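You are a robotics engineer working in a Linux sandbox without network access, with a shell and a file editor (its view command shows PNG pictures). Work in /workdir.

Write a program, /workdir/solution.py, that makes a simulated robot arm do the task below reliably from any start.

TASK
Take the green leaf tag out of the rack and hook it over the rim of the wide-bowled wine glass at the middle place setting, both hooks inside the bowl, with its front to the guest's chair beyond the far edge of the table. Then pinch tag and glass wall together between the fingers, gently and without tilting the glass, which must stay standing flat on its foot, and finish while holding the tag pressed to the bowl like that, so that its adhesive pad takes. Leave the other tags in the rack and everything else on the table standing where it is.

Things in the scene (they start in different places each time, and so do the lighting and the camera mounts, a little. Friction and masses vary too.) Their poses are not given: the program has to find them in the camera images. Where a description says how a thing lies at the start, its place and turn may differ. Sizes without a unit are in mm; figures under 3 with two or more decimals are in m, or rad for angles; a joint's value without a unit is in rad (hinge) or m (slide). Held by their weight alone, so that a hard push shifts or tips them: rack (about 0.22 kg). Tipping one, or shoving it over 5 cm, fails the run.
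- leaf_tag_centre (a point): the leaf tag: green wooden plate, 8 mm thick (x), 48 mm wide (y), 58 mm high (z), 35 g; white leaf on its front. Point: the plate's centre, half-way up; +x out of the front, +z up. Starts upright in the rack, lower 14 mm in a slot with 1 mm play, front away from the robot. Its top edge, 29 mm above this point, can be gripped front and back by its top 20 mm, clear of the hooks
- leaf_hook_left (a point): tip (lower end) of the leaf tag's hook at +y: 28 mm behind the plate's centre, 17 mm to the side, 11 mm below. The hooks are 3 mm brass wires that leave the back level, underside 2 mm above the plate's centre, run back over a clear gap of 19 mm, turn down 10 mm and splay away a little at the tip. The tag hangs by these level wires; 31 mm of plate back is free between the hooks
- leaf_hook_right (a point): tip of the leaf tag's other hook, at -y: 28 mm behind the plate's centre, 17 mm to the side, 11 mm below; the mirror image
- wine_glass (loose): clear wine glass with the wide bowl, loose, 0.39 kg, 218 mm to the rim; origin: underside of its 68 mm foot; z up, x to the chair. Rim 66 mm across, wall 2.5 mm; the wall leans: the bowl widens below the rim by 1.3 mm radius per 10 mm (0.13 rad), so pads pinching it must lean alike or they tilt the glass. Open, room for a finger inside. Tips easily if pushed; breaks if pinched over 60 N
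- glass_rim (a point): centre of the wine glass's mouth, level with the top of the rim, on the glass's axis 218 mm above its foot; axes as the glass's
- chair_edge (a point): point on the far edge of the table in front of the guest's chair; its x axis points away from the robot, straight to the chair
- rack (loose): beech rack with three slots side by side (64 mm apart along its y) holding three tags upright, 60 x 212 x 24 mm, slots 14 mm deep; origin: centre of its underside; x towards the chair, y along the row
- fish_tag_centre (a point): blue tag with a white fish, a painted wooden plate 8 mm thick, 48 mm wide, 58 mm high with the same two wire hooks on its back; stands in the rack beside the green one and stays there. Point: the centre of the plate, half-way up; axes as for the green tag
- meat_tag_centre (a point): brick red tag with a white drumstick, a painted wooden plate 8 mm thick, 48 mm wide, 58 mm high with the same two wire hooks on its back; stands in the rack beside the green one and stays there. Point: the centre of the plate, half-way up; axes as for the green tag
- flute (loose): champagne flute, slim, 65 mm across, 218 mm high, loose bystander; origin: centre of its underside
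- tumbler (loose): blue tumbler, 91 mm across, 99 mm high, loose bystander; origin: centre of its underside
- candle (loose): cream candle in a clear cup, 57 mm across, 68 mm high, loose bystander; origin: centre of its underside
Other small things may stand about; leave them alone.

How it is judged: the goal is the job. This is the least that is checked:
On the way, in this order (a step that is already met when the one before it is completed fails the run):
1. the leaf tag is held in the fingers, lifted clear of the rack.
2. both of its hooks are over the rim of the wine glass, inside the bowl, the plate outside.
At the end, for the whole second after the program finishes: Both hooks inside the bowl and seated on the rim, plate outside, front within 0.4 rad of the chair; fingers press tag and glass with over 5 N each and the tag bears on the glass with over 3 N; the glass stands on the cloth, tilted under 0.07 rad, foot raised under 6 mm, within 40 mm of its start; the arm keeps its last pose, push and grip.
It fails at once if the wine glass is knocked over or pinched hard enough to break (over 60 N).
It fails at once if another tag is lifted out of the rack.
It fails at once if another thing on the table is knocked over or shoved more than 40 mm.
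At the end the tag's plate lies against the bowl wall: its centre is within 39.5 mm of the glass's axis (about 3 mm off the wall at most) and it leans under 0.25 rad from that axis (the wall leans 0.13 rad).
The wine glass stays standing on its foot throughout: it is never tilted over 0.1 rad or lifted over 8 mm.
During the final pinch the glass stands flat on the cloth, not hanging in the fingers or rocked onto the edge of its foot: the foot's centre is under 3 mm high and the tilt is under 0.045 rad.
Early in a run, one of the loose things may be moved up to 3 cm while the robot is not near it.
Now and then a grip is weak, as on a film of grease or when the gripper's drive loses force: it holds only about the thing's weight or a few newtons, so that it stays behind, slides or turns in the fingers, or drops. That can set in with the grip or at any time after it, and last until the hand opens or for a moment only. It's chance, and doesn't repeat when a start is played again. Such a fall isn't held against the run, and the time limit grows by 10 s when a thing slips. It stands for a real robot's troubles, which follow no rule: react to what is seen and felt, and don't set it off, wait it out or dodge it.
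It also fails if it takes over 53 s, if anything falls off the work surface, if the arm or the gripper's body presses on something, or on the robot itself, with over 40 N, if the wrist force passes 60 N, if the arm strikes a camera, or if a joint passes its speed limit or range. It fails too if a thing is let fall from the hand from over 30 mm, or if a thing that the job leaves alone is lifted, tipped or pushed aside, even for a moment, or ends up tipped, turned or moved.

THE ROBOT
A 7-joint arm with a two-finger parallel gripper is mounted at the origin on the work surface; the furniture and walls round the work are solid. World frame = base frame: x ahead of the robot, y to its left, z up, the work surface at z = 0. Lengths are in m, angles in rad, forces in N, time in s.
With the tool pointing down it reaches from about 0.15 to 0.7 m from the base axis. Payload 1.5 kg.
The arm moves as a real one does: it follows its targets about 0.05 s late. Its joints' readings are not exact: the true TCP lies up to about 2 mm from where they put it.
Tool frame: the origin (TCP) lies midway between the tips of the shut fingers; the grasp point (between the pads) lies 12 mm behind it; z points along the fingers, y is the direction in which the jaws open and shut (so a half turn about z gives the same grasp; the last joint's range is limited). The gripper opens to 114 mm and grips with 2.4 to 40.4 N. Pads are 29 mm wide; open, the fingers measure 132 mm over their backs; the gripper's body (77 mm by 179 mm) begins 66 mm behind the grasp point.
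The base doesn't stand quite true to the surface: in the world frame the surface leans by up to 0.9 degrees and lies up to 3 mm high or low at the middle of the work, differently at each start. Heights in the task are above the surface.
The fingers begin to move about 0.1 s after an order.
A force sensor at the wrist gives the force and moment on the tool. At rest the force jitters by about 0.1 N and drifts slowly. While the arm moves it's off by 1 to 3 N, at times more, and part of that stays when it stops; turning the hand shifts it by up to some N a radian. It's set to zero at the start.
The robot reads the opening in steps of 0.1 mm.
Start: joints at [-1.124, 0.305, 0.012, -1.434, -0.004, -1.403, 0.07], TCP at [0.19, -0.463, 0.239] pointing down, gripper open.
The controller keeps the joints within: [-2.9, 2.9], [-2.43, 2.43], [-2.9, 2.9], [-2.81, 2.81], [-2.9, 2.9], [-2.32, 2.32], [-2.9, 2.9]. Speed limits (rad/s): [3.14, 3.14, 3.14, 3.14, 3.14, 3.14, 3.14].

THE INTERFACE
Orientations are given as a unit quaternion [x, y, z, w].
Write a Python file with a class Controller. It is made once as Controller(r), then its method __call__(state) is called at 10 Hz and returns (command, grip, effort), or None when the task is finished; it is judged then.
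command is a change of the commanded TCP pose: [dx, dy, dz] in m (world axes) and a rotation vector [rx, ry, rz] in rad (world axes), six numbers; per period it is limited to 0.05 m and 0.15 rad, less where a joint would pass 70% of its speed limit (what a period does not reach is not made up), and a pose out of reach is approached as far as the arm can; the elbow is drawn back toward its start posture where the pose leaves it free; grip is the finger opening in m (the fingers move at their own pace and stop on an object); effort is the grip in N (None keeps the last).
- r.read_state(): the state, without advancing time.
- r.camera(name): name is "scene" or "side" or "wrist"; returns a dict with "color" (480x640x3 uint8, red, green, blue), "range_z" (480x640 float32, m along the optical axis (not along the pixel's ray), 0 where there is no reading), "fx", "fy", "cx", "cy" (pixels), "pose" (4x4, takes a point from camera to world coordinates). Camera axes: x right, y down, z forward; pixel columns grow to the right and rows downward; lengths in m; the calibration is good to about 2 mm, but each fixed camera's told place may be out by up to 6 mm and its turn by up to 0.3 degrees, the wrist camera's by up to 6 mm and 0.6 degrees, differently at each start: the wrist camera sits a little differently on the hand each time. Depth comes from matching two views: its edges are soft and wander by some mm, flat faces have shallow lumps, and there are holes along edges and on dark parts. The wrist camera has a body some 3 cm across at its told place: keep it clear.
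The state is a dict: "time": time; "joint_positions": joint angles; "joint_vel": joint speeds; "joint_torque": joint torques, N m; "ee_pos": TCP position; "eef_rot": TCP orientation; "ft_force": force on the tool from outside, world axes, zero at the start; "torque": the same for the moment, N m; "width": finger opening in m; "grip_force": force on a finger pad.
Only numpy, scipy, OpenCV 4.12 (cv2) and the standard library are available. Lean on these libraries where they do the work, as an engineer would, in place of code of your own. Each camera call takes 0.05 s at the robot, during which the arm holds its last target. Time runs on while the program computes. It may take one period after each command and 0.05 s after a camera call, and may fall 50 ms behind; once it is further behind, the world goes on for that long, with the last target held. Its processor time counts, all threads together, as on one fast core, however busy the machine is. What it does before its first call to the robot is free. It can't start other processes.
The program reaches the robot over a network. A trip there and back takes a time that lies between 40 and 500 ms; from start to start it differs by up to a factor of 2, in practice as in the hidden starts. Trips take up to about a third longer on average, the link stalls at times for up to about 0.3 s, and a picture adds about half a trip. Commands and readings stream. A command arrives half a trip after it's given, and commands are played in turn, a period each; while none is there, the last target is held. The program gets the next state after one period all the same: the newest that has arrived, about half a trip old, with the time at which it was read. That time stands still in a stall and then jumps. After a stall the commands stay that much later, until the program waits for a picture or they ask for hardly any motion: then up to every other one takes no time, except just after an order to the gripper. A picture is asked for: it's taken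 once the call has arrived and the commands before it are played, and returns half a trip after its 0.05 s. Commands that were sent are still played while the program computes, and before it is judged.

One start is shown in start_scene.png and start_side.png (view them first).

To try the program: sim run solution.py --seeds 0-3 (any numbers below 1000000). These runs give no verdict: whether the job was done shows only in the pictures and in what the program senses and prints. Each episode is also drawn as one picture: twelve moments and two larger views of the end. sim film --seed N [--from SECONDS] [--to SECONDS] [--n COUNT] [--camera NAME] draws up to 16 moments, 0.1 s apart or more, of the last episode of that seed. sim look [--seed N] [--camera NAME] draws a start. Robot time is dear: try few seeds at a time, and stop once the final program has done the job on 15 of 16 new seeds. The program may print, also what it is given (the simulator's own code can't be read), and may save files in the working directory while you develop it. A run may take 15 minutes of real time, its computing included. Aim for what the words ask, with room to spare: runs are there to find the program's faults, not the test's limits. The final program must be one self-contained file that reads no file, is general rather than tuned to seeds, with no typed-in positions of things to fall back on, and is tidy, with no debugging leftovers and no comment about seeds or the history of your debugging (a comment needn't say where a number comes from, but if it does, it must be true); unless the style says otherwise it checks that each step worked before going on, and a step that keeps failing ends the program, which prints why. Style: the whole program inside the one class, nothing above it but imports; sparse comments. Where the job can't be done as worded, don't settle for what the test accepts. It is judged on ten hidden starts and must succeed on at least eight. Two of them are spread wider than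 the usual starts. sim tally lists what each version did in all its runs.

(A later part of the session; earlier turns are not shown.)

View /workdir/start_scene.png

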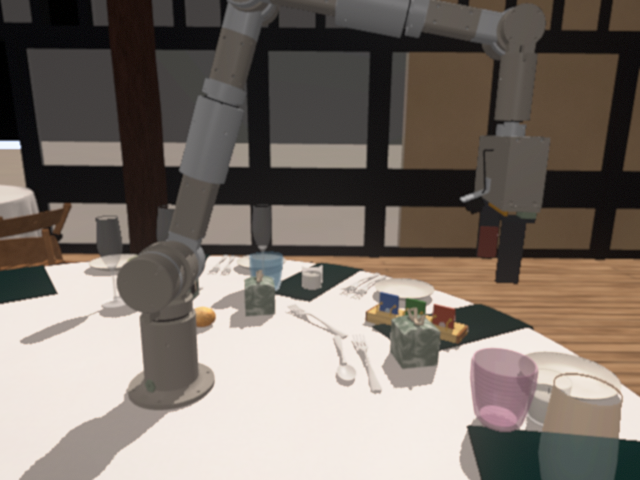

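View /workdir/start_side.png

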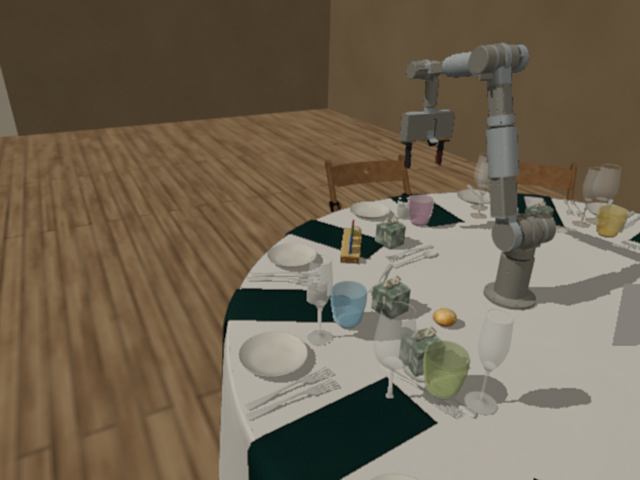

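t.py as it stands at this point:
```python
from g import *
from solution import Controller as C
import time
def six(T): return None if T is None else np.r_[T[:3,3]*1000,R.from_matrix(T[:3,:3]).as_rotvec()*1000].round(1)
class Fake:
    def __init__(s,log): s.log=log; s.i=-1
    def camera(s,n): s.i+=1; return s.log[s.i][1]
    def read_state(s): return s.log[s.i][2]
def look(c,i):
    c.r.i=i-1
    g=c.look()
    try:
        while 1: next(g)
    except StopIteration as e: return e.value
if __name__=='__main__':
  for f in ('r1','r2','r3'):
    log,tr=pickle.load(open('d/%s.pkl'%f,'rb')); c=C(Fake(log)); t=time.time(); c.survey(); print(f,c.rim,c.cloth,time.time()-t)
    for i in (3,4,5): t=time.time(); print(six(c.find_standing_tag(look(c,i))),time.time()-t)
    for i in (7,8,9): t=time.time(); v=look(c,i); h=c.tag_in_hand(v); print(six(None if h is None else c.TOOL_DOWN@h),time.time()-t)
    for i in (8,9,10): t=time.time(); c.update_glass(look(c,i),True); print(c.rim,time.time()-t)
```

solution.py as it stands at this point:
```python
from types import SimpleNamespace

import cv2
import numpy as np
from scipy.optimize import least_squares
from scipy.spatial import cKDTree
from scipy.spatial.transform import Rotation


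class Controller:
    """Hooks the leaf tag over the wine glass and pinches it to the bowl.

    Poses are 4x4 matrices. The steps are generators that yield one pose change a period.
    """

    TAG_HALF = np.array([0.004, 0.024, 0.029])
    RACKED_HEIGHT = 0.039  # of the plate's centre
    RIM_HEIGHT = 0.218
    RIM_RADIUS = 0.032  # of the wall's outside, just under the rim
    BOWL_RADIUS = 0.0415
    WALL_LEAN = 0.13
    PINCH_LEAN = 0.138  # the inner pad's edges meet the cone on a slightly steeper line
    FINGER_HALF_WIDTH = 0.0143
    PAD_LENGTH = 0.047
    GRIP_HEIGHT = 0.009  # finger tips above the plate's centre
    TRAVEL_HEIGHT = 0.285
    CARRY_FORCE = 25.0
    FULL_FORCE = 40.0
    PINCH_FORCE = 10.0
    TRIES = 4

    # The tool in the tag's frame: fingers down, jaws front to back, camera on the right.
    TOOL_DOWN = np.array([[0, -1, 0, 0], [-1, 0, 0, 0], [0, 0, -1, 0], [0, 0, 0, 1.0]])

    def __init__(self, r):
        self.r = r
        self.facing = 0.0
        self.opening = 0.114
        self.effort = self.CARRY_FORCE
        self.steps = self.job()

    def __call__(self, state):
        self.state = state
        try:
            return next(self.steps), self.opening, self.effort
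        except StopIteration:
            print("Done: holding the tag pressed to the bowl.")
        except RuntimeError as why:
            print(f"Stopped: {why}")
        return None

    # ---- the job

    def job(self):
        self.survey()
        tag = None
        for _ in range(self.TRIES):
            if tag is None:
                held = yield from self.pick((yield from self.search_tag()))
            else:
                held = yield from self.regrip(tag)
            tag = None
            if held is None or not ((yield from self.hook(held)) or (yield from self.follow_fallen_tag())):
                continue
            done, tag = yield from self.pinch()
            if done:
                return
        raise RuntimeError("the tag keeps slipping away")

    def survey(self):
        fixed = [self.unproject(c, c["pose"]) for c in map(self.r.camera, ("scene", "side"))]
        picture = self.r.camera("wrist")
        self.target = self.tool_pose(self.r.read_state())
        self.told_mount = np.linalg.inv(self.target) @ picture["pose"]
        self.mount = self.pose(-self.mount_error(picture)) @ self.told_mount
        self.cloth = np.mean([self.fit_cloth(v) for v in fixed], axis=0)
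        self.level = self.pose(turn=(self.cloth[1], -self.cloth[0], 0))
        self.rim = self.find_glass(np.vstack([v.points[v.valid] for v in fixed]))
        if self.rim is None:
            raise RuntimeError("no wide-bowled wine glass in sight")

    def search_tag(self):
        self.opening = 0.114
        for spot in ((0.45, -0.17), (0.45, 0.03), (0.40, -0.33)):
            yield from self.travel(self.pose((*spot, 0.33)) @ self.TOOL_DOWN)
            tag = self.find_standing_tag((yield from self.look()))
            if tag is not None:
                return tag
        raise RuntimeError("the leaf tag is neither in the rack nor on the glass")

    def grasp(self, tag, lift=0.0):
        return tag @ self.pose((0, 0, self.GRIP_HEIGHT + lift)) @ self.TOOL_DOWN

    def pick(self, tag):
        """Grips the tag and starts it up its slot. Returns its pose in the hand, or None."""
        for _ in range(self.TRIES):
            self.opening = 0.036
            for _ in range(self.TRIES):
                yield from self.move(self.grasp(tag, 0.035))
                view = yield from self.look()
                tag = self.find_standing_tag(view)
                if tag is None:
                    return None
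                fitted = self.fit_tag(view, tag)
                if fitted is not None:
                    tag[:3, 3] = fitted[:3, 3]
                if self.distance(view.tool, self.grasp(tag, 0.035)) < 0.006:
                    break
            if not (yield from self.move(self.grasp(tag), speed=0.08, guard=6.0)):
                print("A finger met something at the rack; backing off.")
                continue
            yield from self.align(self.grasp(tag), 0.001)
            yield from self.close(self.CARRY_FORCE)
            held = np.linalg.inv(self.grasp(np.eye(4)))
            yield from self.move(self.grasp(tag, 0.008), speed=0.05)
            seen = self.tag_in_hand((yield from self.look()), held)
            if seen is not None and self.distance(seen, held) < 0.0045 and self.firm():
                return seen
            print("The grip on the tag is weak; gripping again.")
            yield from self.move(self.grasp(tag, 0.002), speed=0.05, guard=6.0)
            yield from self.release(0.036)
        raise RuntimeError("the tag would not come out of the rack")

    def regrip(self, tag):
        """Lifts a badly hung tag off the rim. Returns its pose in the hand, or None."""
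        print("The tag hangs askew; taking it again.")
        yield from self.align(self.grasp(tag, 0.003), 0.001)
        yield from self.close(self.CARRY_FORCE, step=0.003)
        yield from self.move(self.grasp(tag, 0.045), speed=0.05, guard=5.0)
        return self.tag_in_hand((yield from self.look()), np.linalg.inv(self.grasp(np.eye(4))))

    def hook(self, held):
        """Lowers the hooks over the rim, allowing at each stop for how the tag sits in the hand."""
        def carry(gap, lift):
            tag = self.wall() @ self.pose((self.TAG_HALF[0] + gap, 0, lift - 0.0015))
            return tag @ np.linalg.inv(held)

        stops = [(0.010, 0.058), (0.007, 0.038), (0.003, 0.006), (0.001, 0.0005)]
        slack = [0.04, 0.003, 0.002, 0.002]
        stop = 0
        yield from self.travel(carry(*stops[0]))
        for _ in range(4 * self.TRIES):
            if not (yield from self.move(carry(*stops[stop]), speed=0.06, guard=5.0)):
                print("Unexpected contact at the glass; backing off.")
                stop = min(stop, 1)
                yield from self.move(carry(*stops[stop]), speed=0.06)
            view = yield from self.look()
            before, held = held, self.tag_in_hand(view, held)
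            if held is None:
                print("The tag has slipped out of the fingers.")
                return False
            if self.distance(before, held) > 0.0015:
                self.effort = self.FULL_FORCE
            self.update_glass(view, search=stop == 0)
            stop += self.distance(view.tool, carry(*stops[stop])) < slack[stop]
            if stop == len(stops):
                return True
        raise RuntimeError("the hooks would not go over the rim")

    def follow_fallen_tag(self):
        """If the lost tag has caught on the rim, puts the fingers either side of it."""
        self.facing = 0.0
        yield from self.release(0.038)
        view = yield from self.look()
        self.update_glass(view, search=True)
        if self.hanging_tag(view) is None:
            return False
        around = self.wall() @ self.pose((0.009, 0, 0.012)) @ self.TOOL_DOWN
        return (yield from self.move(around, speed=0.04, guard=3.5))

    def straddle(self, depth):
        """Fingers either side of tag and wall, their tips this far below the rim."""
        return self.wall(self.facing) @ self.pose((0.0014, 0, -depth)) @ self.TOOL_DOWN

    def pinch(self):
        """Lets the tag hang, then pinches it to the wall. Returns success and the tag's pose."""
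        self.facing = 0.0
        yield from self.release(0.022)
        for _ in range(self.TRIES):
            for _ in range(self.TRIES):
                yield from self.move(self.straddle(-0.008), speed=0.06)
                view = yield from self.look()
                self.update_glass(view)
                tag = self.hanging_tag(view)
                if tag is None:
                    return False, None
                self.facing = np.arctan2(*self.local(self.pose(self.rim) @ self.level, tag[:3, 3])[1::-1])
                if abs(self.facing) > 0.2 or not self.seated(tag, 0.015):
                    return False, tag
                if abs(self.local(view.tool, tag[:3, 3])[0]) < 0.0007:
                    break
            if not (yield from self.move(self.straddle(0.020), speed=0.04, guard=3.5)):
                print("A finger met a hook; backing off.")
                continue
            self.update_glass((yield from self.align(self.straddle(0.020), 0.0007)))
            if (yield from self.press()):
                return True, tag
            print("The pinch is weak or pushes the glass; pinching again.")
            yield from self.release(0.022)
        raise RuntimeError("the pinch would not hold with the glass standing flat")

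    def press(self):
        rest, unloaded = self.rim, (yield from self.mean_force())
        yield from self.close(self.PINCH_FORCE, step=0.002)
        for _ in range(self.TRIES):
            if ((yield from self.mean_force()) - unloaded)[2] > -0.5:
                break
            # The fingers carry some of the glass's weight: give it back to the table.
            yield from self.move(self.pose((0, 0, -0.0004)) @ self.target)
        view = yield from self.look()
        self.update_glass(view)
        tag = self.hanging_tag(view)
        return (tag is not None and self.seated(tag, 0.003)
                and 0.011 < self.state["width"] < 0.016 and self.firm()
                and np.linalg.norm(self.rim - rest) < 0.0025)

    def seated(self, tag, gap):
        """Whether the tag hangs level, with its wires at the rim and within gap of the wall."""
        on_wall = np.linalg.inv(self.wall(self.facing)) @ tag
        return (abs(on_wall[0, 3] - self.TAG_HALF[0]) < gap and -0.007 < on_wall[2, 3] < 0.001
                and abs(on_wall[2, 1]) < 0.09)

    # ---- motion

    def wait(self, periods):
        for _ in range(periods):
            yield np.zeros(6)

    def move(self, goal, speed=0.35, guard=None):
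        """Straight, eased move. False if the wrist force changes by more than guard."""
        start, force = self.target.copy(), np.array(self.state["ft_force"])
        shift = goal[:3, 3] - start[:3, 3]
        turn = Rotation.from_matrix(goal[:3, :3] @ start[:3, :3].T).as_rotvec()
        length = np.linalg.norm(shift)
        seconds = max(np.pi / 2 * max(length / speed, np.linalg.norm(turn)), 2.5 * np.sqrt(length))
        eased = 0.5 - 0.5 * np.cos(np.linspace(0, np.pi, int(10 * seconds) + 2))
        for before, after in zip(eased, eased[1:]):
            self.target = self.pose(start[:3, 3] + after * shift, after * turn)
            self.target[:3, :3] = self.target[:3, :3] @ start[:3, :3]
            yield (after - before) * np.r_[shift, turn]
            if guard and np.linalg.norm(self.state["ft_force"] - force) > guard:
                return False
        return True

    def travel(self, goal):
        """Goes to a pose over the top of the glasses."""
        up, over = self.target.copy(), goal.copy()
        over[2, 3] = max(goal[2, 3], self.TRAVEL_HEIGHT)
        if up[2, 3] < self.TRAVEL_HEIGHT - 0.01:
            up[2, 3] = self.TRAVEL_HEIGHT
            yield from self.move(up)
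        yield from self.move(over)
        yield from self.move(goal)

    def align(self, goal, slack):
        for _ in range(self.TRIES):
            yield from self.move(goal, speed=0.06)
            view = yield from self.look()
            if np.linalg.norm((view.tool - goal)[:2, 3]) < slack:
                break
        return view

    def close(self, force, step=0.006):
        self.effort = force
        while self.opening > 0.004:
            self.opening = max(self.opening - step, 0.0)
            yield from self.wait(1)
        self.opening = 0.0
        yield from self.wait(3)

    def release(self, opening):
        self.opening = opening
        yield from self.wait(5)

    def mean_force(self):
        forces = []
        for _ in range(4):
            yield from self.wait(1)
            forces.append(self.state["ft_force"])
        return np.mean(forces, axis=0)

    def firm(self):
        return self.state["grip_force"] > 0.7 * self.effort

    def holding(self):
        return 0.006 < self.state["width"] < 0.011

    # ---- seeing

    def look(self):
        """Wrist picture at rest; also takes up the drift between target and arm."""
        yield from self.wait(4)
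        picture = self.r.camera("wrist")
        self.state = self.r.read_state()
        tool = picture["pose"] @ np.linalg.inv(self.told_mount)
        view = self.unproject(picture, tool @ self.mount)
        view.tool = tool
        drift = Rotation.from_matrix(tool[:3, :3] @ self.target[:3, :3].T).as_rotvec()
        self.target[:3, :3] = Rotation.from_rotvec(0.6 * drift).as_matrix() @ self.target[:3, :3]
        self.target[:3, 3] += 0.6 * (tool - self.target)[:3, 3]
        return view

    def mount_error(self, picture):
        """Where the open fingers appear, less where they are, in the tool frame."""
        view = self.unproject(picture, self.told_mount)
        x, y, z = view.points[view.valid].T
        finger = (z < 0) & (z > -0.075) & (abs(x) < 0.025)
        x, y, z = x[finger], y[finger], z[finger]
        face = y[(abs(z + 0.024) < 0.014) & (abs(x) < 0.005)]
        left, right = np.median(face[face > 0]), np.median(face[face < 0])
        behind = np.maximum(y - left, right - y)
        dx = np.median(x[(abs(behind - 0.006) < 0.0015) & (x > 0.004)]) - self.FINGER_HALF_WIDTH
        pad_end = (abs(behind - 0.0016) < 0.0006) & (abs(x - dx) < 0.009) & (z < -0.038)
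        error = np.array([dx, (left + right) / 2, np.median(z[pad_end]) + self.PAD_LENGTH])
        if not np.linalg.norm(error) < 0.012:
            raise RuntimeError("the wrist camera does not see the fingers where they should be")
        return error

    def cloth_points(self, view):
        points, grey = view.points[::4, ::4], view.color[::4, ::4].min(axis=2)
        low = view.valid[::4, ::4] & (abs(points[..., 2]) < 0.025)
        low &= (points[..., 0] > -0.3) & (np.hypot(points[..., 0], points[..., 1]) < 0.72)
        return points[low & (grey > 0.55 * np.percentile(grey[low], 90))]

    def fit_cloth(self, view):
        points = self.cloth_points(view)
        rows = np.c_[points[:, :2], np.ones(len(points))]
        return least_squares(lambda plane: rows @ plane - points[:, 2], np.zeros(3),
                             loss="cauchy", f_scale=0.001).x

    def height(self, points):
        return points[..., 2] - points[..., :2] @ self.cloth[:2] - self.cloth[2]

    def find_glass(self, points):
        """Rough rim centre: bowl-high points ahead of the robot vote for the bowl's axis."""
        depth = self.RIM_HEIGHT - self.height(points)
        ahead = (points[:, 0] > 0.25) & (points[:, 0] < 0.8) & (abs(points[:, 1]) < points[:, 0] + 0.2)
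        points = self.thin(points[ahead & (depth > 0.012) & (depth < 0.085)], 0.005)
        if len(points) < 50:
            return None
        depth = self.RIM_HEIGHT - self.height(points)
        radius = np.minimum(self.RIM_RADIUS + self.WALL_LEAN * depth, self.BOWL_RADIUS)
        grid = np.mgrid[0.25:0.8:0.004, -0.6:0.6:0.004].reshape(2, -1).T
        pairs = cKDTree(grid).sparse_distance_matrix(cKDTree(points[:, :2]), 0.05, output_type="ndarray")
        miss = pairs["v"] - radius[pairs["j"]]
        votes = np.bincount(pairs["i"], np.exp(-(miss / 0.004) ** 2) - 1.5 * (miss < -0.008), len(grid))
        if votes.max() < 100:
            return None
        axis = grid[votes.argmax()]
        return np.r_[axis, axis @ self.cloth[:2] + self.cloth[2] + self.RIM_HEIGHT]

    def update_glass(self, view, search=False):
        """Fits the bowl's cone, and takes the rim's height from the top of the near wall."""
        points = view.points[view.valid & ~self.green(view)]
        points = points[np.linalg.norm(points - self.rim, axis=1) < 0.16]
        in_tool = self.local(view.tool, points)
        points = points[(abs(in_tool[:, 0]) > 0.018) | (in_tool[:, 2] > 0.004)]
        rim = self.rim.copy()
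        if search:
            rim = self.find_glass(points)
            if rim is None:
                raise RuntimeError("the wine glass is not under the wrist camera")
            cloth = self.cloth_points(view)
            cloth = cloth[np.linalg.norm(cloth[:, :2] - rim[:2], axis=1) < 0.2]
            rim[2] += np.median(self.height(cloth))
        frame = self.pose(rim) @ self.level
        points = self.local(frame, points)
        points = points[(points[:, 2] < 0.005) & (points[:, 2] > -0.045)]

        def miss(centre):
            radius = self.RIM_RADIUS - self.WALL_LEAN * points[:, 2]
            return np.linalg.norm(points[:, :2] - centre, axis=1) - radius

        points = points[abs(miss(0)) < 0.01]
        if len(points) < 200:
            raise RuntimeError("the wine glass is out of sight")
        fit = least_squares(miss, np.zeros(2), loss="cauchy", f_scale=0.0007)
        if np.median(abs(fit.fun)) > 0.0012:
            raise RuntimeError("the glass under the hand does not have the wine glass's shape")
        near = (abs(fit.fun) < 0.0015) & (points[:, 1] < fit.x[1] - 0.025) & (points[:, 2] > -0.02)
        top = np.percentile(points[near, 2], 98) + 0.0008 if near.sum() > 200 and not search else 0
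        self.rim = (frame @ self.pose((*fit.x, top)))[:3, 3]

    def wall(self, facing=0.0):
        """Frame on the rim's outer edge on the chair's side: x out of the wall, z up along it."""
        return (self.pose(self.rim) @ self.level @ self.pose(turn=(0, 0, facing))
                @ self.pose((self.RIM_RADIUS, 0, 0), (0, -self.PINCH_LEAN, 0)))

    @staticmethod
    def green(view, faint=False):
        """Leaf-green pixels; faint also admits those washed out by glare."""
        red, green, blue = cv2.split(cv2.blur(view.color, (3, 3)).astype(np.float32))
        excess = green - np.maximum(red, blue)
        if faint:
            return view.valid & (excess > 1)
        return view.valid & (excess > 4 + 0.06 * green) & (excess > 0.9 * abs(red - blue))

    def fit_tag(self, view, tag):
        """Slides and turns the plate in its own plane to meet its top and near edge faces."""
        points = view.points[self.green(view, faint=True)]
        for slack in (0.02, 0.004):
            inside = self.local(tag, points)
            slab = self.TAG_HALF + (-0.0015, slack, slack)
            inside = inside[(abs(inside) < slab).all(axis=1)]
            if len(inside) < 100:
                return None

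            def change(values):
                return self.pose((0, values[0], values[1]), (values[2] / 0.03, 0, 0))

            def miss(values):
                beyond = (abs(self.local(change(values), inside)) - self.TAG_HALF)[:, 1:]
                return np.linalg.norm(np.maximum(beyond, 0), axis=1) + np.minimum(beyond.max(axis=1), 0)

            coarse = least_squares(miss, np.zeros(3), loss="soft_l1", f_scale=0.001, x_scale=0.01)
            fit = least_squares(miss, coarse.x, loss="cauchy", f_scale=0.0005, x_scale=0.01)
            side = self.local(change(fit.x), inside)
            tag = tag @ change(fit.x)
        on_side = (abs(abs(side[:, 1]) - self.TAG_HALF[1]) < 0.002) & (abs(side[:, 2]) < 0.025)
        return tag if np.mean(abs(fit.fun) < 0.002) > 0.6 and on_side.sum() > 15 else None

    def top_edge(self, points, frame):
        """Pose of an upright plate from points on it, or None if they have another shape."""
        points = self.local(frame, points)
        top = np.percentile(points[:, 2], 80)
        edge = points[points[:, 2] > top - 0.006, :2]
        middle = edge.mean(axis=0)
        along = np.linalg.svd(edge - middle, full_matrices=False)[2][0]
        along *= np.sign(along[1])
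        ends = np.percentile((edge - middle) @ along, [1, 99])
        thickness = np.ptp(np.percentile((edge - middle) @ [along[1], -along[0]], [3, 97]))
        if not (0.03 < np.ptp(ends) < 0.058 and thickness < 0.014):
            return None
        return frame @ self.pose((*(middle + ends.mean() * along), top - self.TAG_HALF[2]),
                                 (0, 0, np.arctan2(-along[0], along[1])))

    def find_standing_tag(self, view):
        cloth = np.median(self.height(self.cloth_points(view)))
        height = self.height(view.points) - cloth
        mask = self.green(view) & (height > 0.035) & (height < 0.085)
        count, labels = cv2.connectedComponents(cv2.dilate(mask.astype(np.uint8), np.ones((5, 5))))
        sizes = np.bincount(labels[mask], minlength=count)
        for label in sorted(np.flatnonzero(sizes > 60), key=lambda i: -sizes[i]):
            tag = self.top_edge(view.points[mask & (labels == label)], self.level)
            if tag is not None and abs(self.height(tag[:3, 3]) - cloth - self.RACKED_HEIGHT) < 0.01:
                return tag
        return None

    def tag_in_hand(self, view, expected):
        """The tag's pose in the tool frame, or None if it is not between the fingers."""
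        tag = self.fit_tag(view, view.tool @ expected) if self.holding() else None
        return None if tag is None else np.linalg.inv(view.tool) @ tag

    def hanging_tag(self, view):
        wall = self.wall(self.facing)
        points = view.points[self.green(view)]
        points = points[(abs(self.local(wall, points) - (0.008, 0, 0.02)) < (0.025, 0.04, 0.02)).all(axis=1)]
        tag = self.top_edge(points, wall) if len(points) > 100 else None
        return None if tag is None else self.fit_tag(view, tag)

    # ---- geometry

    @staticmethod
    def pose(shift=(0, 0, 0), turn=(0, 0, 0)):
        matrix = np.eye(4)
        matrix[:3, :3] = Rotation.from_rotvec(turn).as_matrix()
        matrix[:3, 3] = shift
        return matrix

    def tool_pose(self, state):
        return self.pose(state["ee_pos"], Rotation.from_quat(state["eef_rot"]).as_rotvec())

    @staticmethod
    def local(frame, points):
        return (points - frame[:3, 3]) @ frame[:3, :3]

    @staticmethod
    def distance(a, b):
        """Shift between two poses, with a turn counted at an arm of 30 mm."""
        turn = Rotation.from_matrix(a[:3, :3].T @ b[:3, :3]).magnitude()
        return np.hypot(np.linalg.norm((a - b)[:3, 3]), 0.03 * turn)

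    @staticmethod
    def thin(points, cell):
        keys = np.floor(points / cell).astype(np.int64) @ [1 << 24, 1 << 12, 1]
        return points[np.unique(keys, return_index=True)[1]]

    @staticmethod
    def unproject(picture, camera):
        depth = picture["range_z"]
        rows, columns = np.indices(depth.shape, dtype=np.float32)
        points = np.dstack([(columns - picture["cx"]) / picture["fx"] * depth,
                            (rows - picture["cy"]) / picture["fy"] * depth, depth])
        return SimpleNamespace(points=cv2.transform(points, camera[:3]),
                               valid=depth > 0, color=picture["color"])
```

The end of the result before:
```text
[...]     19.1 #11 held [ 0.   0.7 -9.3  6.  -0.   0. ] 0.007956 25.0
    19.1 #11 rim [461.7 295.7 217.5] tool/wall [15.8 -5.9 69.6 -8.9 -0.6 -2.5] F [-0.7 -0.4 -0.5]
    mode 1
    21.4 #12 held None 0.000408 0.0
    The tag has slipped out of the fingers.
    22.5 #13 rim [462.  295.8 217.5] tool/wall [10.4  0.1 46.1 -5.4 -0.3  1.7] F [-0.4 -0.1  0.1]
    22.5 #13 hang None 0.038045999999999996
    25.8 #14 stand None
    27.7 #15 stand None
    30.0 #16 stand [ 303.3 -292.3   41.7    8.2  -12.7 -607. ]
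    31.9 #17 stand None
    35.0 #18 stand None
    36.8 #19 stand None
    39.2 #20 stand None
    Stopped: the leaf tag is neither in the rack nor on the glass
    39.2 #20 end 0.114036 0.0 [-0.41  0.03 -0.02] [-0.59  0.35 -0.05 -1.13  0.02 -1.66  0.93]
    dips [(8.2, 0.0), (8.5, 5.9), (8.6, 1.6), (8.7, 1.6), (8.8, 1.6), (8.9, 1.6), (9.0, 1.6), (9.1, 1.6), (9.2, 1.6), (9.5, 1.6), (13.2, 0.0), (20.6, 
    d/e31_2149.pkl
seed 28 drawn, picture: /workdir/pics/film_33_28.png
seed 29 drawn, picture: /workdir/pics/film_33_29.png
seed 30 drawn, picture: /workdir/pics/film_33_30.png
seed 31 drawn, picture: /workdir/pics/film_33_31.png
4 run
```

```bash
cd /workdir; cat > t2.py <<'E'
from t import *
import glob
ims=[]
for f,idx in (('e29',(12,13,14)),('e31',(12,13,15)),('e31',(16,17,19))):
    log,tr=pickle.load(open(glob.glob('d/%s_*'%f)[0],'rb')); ims.append(hs([log[i][1]['color'][:390,:,::-1] for i in idx]))
    print(f,[(round(x[0]['time'],1),x[0]['ee_pos'].round(3),x[0]['ft_force'].round(1)) for x in tr if np.linalg.norm(x[0]['ft_force'])>2.8])
cv2.imwrite('a.png',vs(ims))
E
python3 t2.py
```

View /workdir/a.png

```text
e29 [(14.5, array([ 0.498, -0.077,  0.11 ]), array([-0.9, -2.3, -1.9])), (21.8, array([0.461, 0.221, 0.236]), array([ 0.4, -0.4,  3. ])), (21.9, array([0.463, 0.222, 0.235]), array([ 0.2, -0.5,  3.3])), (22.0, array([0.463, 0.221, 0.234]), array([ 0.3, -0.4,  6.1])), (22.1, array([0.463, 0.221, 0.234]), array([ 0.5, -0.3,  6.4])), (22.2, array([0.462, 0.221, 0.234]), array([0.5, 0.6, 3.5]))]
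e31 [(31.4, array([ 0.304, -0.293,  0.092]), array([-0.7,  4. , 18.3])), (31.5, array([ 0.304, -0.293,  0.092]), array([-1.8,  5.1, 20.3])), (31.6, array([ 0.304, -0.293,  0.092]), array([-1.9,  5.2, 20. ])), (31.7, array([ 0.304, -0.293,  0.092]), array([-1.8,  5.2, 20.1])), (32.0, array([ 0.304, -0.293,  0.092]), array([-1.8,  5.1, 20.1])), (32.1, array([ 0.304, -0.292,  0.092]), array([-0.5,  2.8,  8.8]))]
e31 [(31.4, array([ 0.304, -0.293,  0.092]), array([-0.7,  4. , 18.3])), (31.5, array([ 0.304, -0.293,  0.092]), array([-1.8,  5.1, 20.3])), (31.6, array([ 0.304, -0.293,  0.092]), array([-1.9,  5.2, 20. ])), (31.7, array([ 0.304, -0.293,  0.092]), array([-1.8,  5.2, 20.1])), (32.0, array([ 0.304, -0.293,  0.092]), array([-1.8,  5.1, 20.1])), (32.1, array([ 0.304, -0.292,  0.092]), array([-0.5,  2.8,  8.8]))]
```

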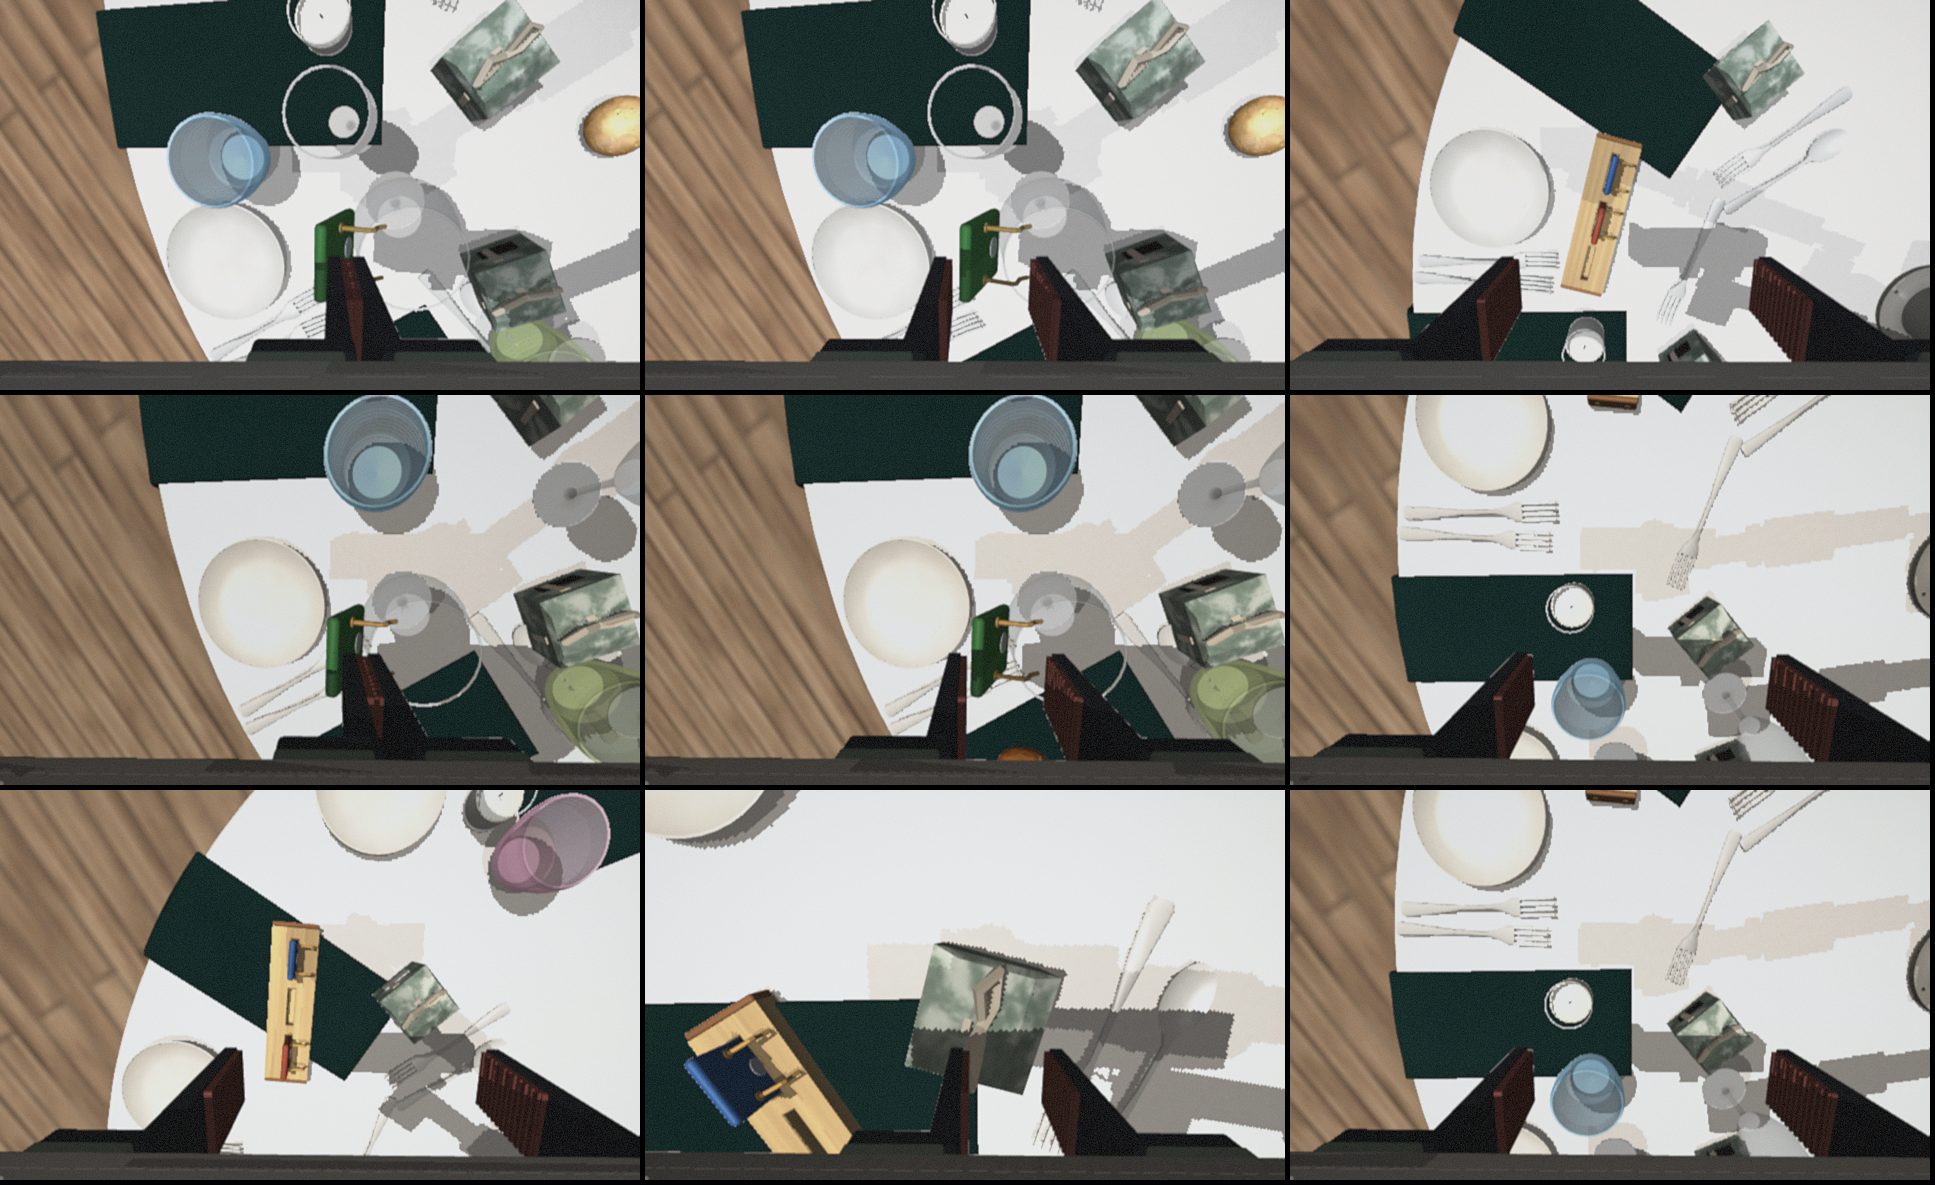

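```bash
cd /workdir; python3 - <<'E'
s=open('solution.py').read()
def rep(a,b):
    global s
    assert a in s,a
    s=s.replace(a,b)
rep('''        if self.hanging_tag(view) is None:
            return False
        around = self.wall() @ self.pose((0.009, 0, 0.012)) @ self.TOOL_DOWN
        return (yield from self.move(around, speed=0.04, guard=3.5))
''','''        tag = self.tag_at_rim(view)
        if tag is None:
            return False
        yield from self.move(self.grasp(tag, 0.03), speed=0.06)
        return (yield from self.move(self.grasp(tag, 0.006), speed=0.04, guard=3.5))
''')
a=s.index("    def hanging_tag(self, view):"); b=s.index("    # ---- geometry")
s=s[:a]+'''    def tag_at_rim(self, view):
        """Rough pose of a tag that stands out above the rim, from its top edge alone."""
        wall = self.wall(self.facing)
        points = view.points[self.green(view)]
        near = abs(self.local(wall, points) - (0.012, 0, 0.02)) < (0.028, 0.04, 0.02)
        points = points[near.all(axis=1)]
        return self.top_edge(points, wall) if len(points) > 100 else None

    def hanging_tag(self, view):
        tag = self.tag_at_rim(view)
        return None if tag is None else self.fit_tag(view, tag)

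'''+s[b:]
rep('''            if tag is not None and abs(self.height(tag[:3, 3]) - cloth - self.RACKED_HEIGHT) < 0.01:
                return tag
''','''            if tag is None or abs(self.height(tag[:3, 3]) - cloth - self.RACKED_HEIGHT) > 0.01:
                continue
            # A plate stands free, unlike a green streak on the lid of a box.
            x, y, z = self.local(tag, view.points[view.valid & (height > 0.05)]).T
            across = abs(x[(abs(x) < 0.025) & (abs(y) < 0.02) & (abs(z - self.TAG_HALF[2]) < 0.008)])
            if np.mean(across > 0.008) < 0.15:
                return tag
''')
rep('''                tag = self.hanging_tag(view)
                if tag is None:
                    return False, None
''','''                tag = self.hanging_tag(view)
                if tag is None:
                    return False, self.tag_at_rim(view)
''')
open('solution.py','w').write(s)
E
cat > t2.py <<'E'
from t import *
import glob
for f in sorted(glob.glob('d/e*'),key=lambda f:int(f[3:].split('_')[0])):
    log,tr=pickle.load(open(f,'rb')); c=C(Fake(log)); c.survey()
    print(f[2:5],''.join('x' if c.find_standing_tag(look(c,i)) is not None else '.' for i in range(2,len(log)-1)))
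    if f[2:5] in('e29','e31'):
        v=look(c,13); c.update_glass(v,True); print(six(np.linalg.inv(c.wall())@c.tag_at_rim(v)))
E
python3 t2.py; sed -i 's/s.mode=int(os.getpid())%3/s.mode=int(os.getpid())%2/' drop.txt;  cat solution.py wrap.txt drop.txt > dev.py; sim run dev.py --seeds 28,31 | cut -c1-150
```

```text
e4_ xxx............
e5_ .xx...........
e6_ xxx............
e7_ .xx..........
e8_ .xx..........
e9_ .xx..........
e10 xxx............
e11 .xx..........
e12 xxx.............
e13 .xx...........
e14 .xx...........
e15 .xx............
e16 xxx..........
e17 xxx.............
e18 .xx...........
e19 xxx...........
e20 .xx..............
e21 .xx...x...........
e22 .xx....x...........
e23 .xx....
e24 .xx.....
e25 xxx.....
e26 xxx.....
e27 xxx...x
e28 .xx.....
e29 .xx...x........
[ 22.6  -2.8 -11.1   0.   -0.  -18.7]
e30 .xx...........
e31 xxx...x............
[ 22.   -3.5 -11.4   0.   -0.  -23.2]
e32 .xx....................
seed 28: ran (36.44 s, 0.26 s of it while the program computed)
  peaks (forces smoothed over 0.04 s; joint_speed as a share of its limit): {'wrist_N': 5.74, 'joint_speed': 0.37}
  printed:
    3.5 #3 stand [ 494.4  -78.4   37.4    3.1   -6.7 -230.8]
    5.5 #4 stand [ 495.5  -76.8   38.7    3.1   -6.7 -232.5]
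    9.2 #7 held [ -0.    0.1  -9.2 -13.6  -0.   -0. ] 0.007956 25.0
    12.6 #8 held [-0.   0.4 -9.2 -6.7  0.  -0. ] 0.007956 25.0
    12.6 #8 rim [421.  220.8 218. ] tool/wall [15.1  6.9 65.  13.7 -0.6  0.3] F [ 0.  -0.4 -0.1]
    mode 0
    15.2 #9 held None 0.000408 0.0
    The tag has slipped out of the fingers.
    16.2 #10 rim [421.1 220.8 217.9] tool/wall [14.  -0.5 65.7  6.7 -0.4 -0.1] F [-0.1 -0.   0.4]
    20.0 #11 rim [405.3 222.9 220.5] tool/wall [17.8 -2.1  3.8  0.5 -3.4 -1.5] F [ 1.4 -0.3  4.9]
    20.0 #11 hang [ 19.4  -1.4  -7.3   2.1  -0.  -33.5] 0.021929999999999998
    The tag hangs askew; taking it again.
    24.3 #14 held [  0.   -0.3 -11.   -2.3   0.    0. ] 0.007854 25.0
    25.8 #15 held [ -0.   -0.2 -11.1  -3.9   0.    0. ] 0.007854 25.0
    25.8 #15 rim [421.  220.4 217.8] tool/wall [-0.7  2.9 73.1  3.1 -1.6  0.3] F [-0.3 -0.3 -0.1]
    27.2 #16 held [ -0.   -0.2 -11.   -5.5  -0.    0. ] 0.007854 25.0
    27.2 #16 rim [421.3 220.8 217.1] tool/wall [11.2 -0.9 48.   3.4  0.3 -1.7] F [-0.2 -0.4 -0.3]
    28.6 #17 held [  0.   -0.3 -11.1  -2.2  -0.    0. ] 0.007854 25.0
    28.6 #17 rim [421.3 221.1 217.8] tool/wall [ 6.7  0.2 14.7  5.7 -0.   0.8] F [-0.  -0.2 -0.2]
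    29.4 #18 held [ -0.   -0.4 -11.   -1.8  -0.    0. ] 0.007854 25.0
    29.4 #18 rim [421.2 221.3 217.9] tool/wall [ 5.   0.2  9.9  2.3  0.1 -0. ] F [ 0.1 -0.2 -0.1]
    30.6 #19 rim [421.3 221.2 218.2] tool/wall [ 1.2  0.   7.2 -0.8  1.   0.2] F [ 0.1 -0.3  0.4]
    30.6 #19 hang [ 8.1 -0.1 -2.8 -7.5  0.  -4.6] 0.022032
    32.4 #20 rim [421.4 221.6 218.7] tool/wall [  1.2  -0.4 -20.2  -0.1  -0.6  -3.2] F [ 0.2 -0.3  0.6]
    34.9 #21 rim [420.9 221.8 218.6] tool/wall [  2.1  -0.5 -20.1   0.6  -1.8  -3.2] F [ 0.6 -0.3  2.1]
    34.9 #21 hang [ 4.7 -0.8 -2.6 -3.  -0.   9.2] 0.01224
    Done: holding the tag pressed to the bowl.
    34.9 #21 end 0.01224 9.042919239373077 [ 0.59 -0.3   2.05] [ 0.6   0.26 -0.04 -1.62 -0.07 -1.13  2.16]
    dips [(8.1, 0.0), (14.3, 0.0), (14.4, 0.0), (14.5, 0.0), (14.6, 0.0), (14.7, 0.0), (14.8, 0.0), (14.9, 0.0)]
    d/e34_2272.pkl
seed 31: ran (24.78 s, 0.28 s of it while the program computed)
  peaks (forces smoothed over 0.04 s; joint_speed as a share of its limit): {'wrist_N': 13.48, 'joint_speed': 0.38}
  printed:
    3.6 #3 stand [ 460.3 -302.5   34.2    4.7  -14.1 -101.9]
    5.6 #4 stand [ 464.1 -305.1   34.4    4.5  -14.2  -74.9]
    8.7 #6 held [-0.   0.3 -8.1  4.4  0.   0. ] 0.007956 25.0
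    13.6 #7 held [ 0.   0.1 -8.2  1.6  0.   0. ] 0.007956 25.0
    13.6 #7 rim [461.8 295.6 217.5] tool/wall [15.1 -5.  68.4 -5.2 -0.  -2.1] F [-0.2  0.2 -0.4]
    mode 1
    15.9 #8 held None 0.000408 0.0
    The tag has slipped out of the fingers.
    17.0 #9 rim [462.1 295.7 217.5] tool/wall [10.5  0.3 44.9 -1.2 -0.1  1. ] F [-0.3 -0.4 -0.1]
    20.2 #10 rim [445.9 297.5 219.2] tool/wall [17.7 -1.6  4.7  1.3 -2.3 -1.1] F [ 1.1 -0.5  5.3]
    20.2 #10 hang [19.   0.5 -6.6  9.2  0.   0.4] 0.021929999999999998
    21.4 #11 rim [433.2 298.  220.2] tool/wall [15.2 -1.6  6.2 -2.9 -4.8  8.6] F [ 0.9 -0.2  6.7]
    21.4 #11 hang [15.5  0.2 -3.6  8.4  0.   3.5] 0.021929999999999998
    22.4 #12 rim [422.4 300.2 219.1] tool/wall [12.4 -1.4  8.7  2.5 -1.2  0.6] F [ 0.2 -0.1  8.6]
    22.4 #12 hang [11.7  0.6  0.3 -2.  -0.   7.4] 0.021929999999999998
    Stopped: the glass under the hand does not have the wine glass's shape
    23.3 #13 end 0.021929999999999998 4.2779893390252255 [-0.21 -0.09 11.34] [ 0.7   0.32  0.   -1.46 -0.1  -1.24  2.29]
    dips [(7.5, 0.0), (15.0, 0.0), (15.1, 0.0), (15.2, 0.0), (15.3, 0.0), (15.4, 0.0), (15.5, 0.0), (15.6, 0.0)]
    d/e33_2273.pkl
seed 28 drawn, picture: /workdir/pics/film_35_28.png
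seed 31 drawn, picture: /workdir/pics/film_35_31.png
2 run
```

```bash
cd /workdir; python3 - <<'E'
s=open('solution.py').read()
def rep(a,b):
    global s
    assert a in s,a
    s=s.replace(a,b)
a=s.index("    def job(self):"); b=s.index("    def survey(self):")
s=s[:a]+'''    def job(self):
        self.survey()
        on_rim = None
        for _ in range(self.TRIES):
            if on_rim is None:
                held = yield from self.pick((yield from self.search_tag()))
                if held is None:
                    continue
            else:
                held = yield from self.regrip(on_rim)
            if held is not None and (yield from self.hook(held)):
                done, on_rim = yield from self.pinch()
                if done:
                    return
            else:
                print("The tag has slipped out of the fingers.")
                on_rim = yield from self.reach_fallen_tag()
        raise RuntimeError("the tag keeps slipping away")

'''+s[b:]
rep('''                print("The tag has slipped out of the fingers.")
                return False
''','''                return False
''')
a=s.index("    def follow_fallen_tag(self):"); b=s.index("    def straddle(")
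s=s[:a]+'''    def reach_fallen_tag(self):
        """If the lost tag has caught on the rim, goes over it and returns its pose."""
        yield from self.release(0.034)
        view = yield from self.look()
        self.update_glass(view, search=True)
        tag = self.hanging_tag(view)
        if tag is not None:
            yield from self.move(self.grasp(tag, 0.03), speed=0.06)
        return tag

'''+s[b:]
rep('''        yield from self.align(self.grasp(tag, 0.003), 0.001)
''','''        if not (yield from self.move(self.grasp(tag, 0.002), speed=0.05, guard=3.5)):
            yield from self.move(self.grasp(tag, 0.045), speed=0.05)
            return None
        yield from self.align(self.grasp(tag, 0.002), 0.001)
''')
rep('''        stop = 0
        yield from self.travel''','''        stop = 0
        self.facing = 0.0
        yield from self.travel''')
rep('''        self.facing = 0.0
        yield from self.release(0.022)
        for''','''        yield from self.release(0.022)
        for''')
a=s.index("    def tag_at_rim(self, view):"); b=s.index("    # ---- geometry")
s=s[:a]+'''    def hanging_tag(self, view):
        """Pose of the tag on the rim, or None if it is not there."""
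        wall = self.wall(self.facing)
        points = view.points[self.green(view)]
        near = abs(self.local(wall, points) - (0.012, 0, 0.02)) < (0.028, 0.04, 0.02)
        tag = self.top_edge(points[near.all(axis=1)], wall) if near.all(axis=1).sum() > 100 else None
        if tag is None:
            return None
        # Its lower edge rests on the wall, so the top edge's gap gives its lean.
        half = self.TAG_HALF[2]
        top = tag @ self.pose((0, 0, half))
        gap = (top[:3, 3] - wall[:3, 3] + self.RIM_RADIUS * wall[:3, 0]) @ top[:3, 0] - self.RIM_RADIUS
        lean = np.arcsin((gap - self.TAG_HALF[0]) / (2 * half))
        tag = top @ self.pose(turn=(0, lean, 0)) @ self.pose((0, 0, -half))
        fitted = self.fit_tag(view, tag)
        return tag if fitted is None else fitted

'''+s[b:]
rep("return False, self.tag_at_rim(view)","return False, None")
rep("self.seated(tag, 0.015)","self.seated(tag, 0.0045)")
rep("self.seated(tag, 0.003)","self.seated(tag, 0.002)")
open('solution.py','w').write(s)
E
cat > t2.py <<'E'
from t import *
import glob
for f,idx in (('e29',[13]),('e31',[13]),('e30',[10,11,15]),('e34',[10,19,21]),('e17',[12,15,17]),('e10',[14,16]),('e20',[13,16,18])):
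    log,tr=pickle.load(open(glob.glob('d/%s_*'%f)[0],'rb')); c=C(Fake(log)); c.survey(); c.update_glass(look(c,idx[0]),True)
    for i in idx:
        v=look(c,i); c.update_glass(v); t=c.hanging_tag(v); print(f,i,six(np.linalg.inv(c.wall())@t),c.fit_tag(v,t) is not None)
E
python3 t2.py;  cat solution.py wrap.txt drop.txt > dev.py; sim run dev.py --seeds 28,31 | cut -c1-150
```

```text
e29 13 [ 13.4  -0.6  -9.    1.5 328.1 -18.3] True
e31 13 [ 13.1  -1.1  -8.6  14.3 320.6 -25. ] True
e30 10 [ 12.8  -2.9  -6.8  -6.3 313.5 -80.8] True
e30 11 [  5.2  -5.3  -2.  -37.9  53.9 -92.8] True
e30 15 [   3.6   -6.5   -2.2  -63.3   10.1 -153.8] True
e34 10 [ 13.3  -0.5  -7.9  -2.8 325.8  -5.4] True
e34 19 [ 6.   0.1 -2.6 -9.9 70.4 -4.2] True
e34 21 [ 4.4 -0.7 -2.6 -3.2 12.   9.2] True
e17 12 [  5.7  -0.2  -2.9 -32.7  60.4  12.4] True
e17 15 [  6.    0.   -3.1 -43.5  69.2  20.4] True
e17 17 [  4.4  -0.6  -3.2 -56.3  12.   23.3] True
e10 14 [  7.3   3.4  -3.7 -16.  119.5  19.2] True
e10 16 [   5.5    6.3  -10.1 -171.1   54.8   -0.1] True
e20 13 [  6.1  -0.9  -2.5 -12.9  74.8  -4.5] True
e20 16 [  6.2  -3.2  -3.  -34.   82.4 -85.1] True
e20 18 [  4.1  -3.7  -2.7 -51.7  11.1 -74.7] True
seed 28: ran (34.44 s, 0.25 s of it while the program computed)
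  peaks (forces smoothed over 0.04 s; joint_speed as a share of its limit): {'wrist_N': 2.07, 'joint_speed': 0.37}
  printed:
    3.5 #3 stand [ 494.6  -78.5   37.     3.1   -6.7 -229.9]
    5.5 #4 stand [ 495.5  -76.8   38.7    3.1   -6.7 -232.6]
    9.2 #7 held [  0.    0.5  -9.3 -11.    0.   -0. ] 0.007956 25.0
    12.6 #8 held [  0.    0.3  -9.2 -10.5   0.   -0. ] 0.007956 25.0
    12.6 #8 rim [420.9 220.8 218. ] tool/wall [15.3  6.5 64.9 11.1 -0.6  0.2] F [ 0.3 -0.6 -0.3]
    mode 0
    15.2 #9 held None 0.000408 0.0
    The tag has slipped out of the fingers.
    16.2 #10 rim [420.9 220.8 217.9] tool/wall [14.  -0.4 65.7 10.5 -0.4 -0.1] F [ 0.  -0.   0.3]
    16.2 #10 hang [ 13.4  -0.3  -9.5   4.1 329.1  -5.5] 0.033966
    The tag hangs askew; taking it again.
    22.3 #12 held [  0.    0.4 -10.    3.1   0.   -0. ] 0.007956 24.9
    24.0 #13 held [  0.    0.4 -10.    2.3   0.   -0. ] 0.007956 24.9
    24.0 #13 rim [421.1 220.8 217.9] tool/wall [14.2 -1.3 66.4 -4.2  0.3 -0.6] F [-0.1 -0.5 -0.2]
    25.2 #14 held [  0.    0.2 -10.   -5.3  -0.   -0. ] 0.007956 24.9
    25.2 #14 rim [421.1 220.9 216.8] tool/wall [10.7 -0.1 47.3 -2.   0.3 -0.5] F [-0.  -0.1 -0.1]
    26.7 #15 held [  0.    0.2 -10.   -1.3   0.   -0. ] 0.007956 24.9
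    26.7 #15 rim [421.2 221.1 217.8] tool/wall [ 6.7 -0.3 13.7  5.7 -0.3  0.6] F [-0.1 -0.3 -0.1]
    27.4 #16 held [  0.    0.2 -10.   -0.3   0.   -0. ] 0.007956 24.9
    27.4 #16 rim [421.2 221.4 218.2] tool/wall [ 5.  -0.3  8.7  1.5 -0.2  0.2] F [-0.  -0.2 -0.1]
    28.7 #17 rim [421.3 221.4 218.3] tool/wall [ 1.4 -0.1  7.4 -0.4  1.  -0.3] F [-0.1 -0.1  0. ]
    28.7 #17 hang [ 6.1 -0.  -2.9 -6.3 73.8 -3.9] 0.022032
    30.4 #18 rim [421.3 221.7 218.8] tool/wall [  1.3  -0.3 -20.1   0.3  -0.6  -0.3] F [ 0.1 -0.3  0.3]
    33.0 #19 rim [420.6 221.8 218.7] tool/wall [  2.   -0.2 -20.2   0.4  -0.5  -0.3] F [ 0.7 -0.   0.8]
    33.0 #19 hang [ 4.3  0.1 -2.5 -6.  10.2 12.8] 0.01224
    Done: holding the tag pressed to the bowl.
    33.0 #19 end 0.01224 10.076206410655004 [ 0.68 -0.03  0.78] [ 0.59  0.26 -0.04 -1.62 -0.07 -1.14  2.15]
    dips [(8.1, 0.0), (14.3, 0.0), (14.4, 0.0), (14.5, 0.0), (14.6, 0.0), (14.7, 0.0), (14.8, 0.0), (14.9, 0.0)]
    d/e36_2332.pkl
seed 31: ran (34.92 s, 0.18 s of it while the program computed)
  peaks (forces smoothed over 0.04 s; joint_speed as a share of its limit): {'wrist_N': 5.92, 'joint_speed': 0.38}
  printed:
    3.6 #3 stand [ 460.3 -302.5   34.2    4.7  -14.1 -101.9]
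    5.6 #4 stand [ 464.1 -305.1   34.4    4.5  -14.2  -74.9]
    8.7 #6 held [-0.   0.3 -8.1  4.4  0.   0. ] 0.007956 25.0
    13.6 #7 held [ 0.   0.1 -8.2  1.6  0.   0. ] 0.007956 25.0
    13.6 #7 rim [461.8 295.6 217.5] tool/wall [15.1 -5.  68.4 -5.2 -0.  -2.1] F [-0.2  0.2 -0.4]
    mode 1
    15.9 #8 held None 0.000408 0.0
    The tag has slipped out of the fingers.
    17.0 #9 rim [462.  295.7 217.5] tool/wall [10.6  0.3 44.9 -1.2 -0.1  1. ] F [-0.4 -0.3 -0.1]
    17.0 #9 hang [ 13.1  -0.7 -10.   19.9 319.   -2.4] 0.033966
    The tag hangs askew; taking it again.
    22.7 #11 held [  0.    0.1 -10.   -2.3   0.   -0. ] 0.007956 24.9
    24.4 #12 held [  0.    0.2 -10.   -5.1   0.   -0. ] 0.007956 25.0
    24.4 #12 rim [461.7 295.8 217.5] tool/wall [14.6 -1.  66.3  1.5  0.4 -0.4] F [-0.1  0.2 -0.4]
    25.6 #13 held [  0.    0.1 -10.   -5.4   0.   -0. ] 0.007956 25.0
    25.6 #13 rim [462.  295.8 216.1] tool/wall [10.6 -0.  48.8  6.4 -1.4 -0.6] F [-0.5 -0.1 -0.3]
    27.1 #14 held [  0.    0.2 -10.    0.    0.   -0. ] 0.007956 25.0
    27.1 #14 rim [462.2 295.6 216.7] tool/wall [ 6.6  0.3 13.5  5.   0.6 -0.1] F [-0.3 -0.2 -0.4]
    27.8 #15 held [  0.    0.3 -10.   -3.5   0.   -0. ] 0.007956 25.0
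    27.8 #15 rim [462.1 295.6 216.8] tool/wall [ 5.4  0.   8.7  0.1 -0.5  0.5] F [-0.1 -0.4  0. ]
    29.1 #16 rim [462.3 295.7 216.8] tool/wall [ 0.8 -0.2  7.  -1.2  2.   0.4] F [-0.1 -0.4 -0.2]
    29.1 #16 hang [ 5.6 -0.5 -2.7 16.8 56.9 10.3] 0.022032
    30.9 #17 rim [462.7 295.7 217.4] tool/wall [  1.   -0.4 -20.   -1.1  -0.7 -12.3] F [-0.2 -0.2  0.2]
    33.4 #18 rim [461.3 296.2 217.5] tool/wall [  2.2  -1.1 -20.4  -1.4  -0.4 -11.9] F [-0.1 -1.   1.4]
    33.4 #18 hang [ 4.3 -0.8 -2.9 24.6  9.8 21.3] 0.012138
    Done: holding the tag pressed to the bowl.
    33.4 #18 end 0.012138 9.004220607391602 [-0.1  -1.    1.43] [ 0.64  0.41 -0.   -1.41 -0.09 -1.19  2.25]
    dips [(7.5, 0.0), (15.0, 0.0), (15.1, 0.0), (15.2, 0.0), (15.3, 0.0), (15.4, 0.0), (15.5, 0.0), (15.6, 0.0)]
    d/e35_2333.pkl
seed 28 drawn, picture: /workdir/pics/film_37_28.png
seed 31 drawn, picture: /workdir/pics/film_37_31.png
2 run
```

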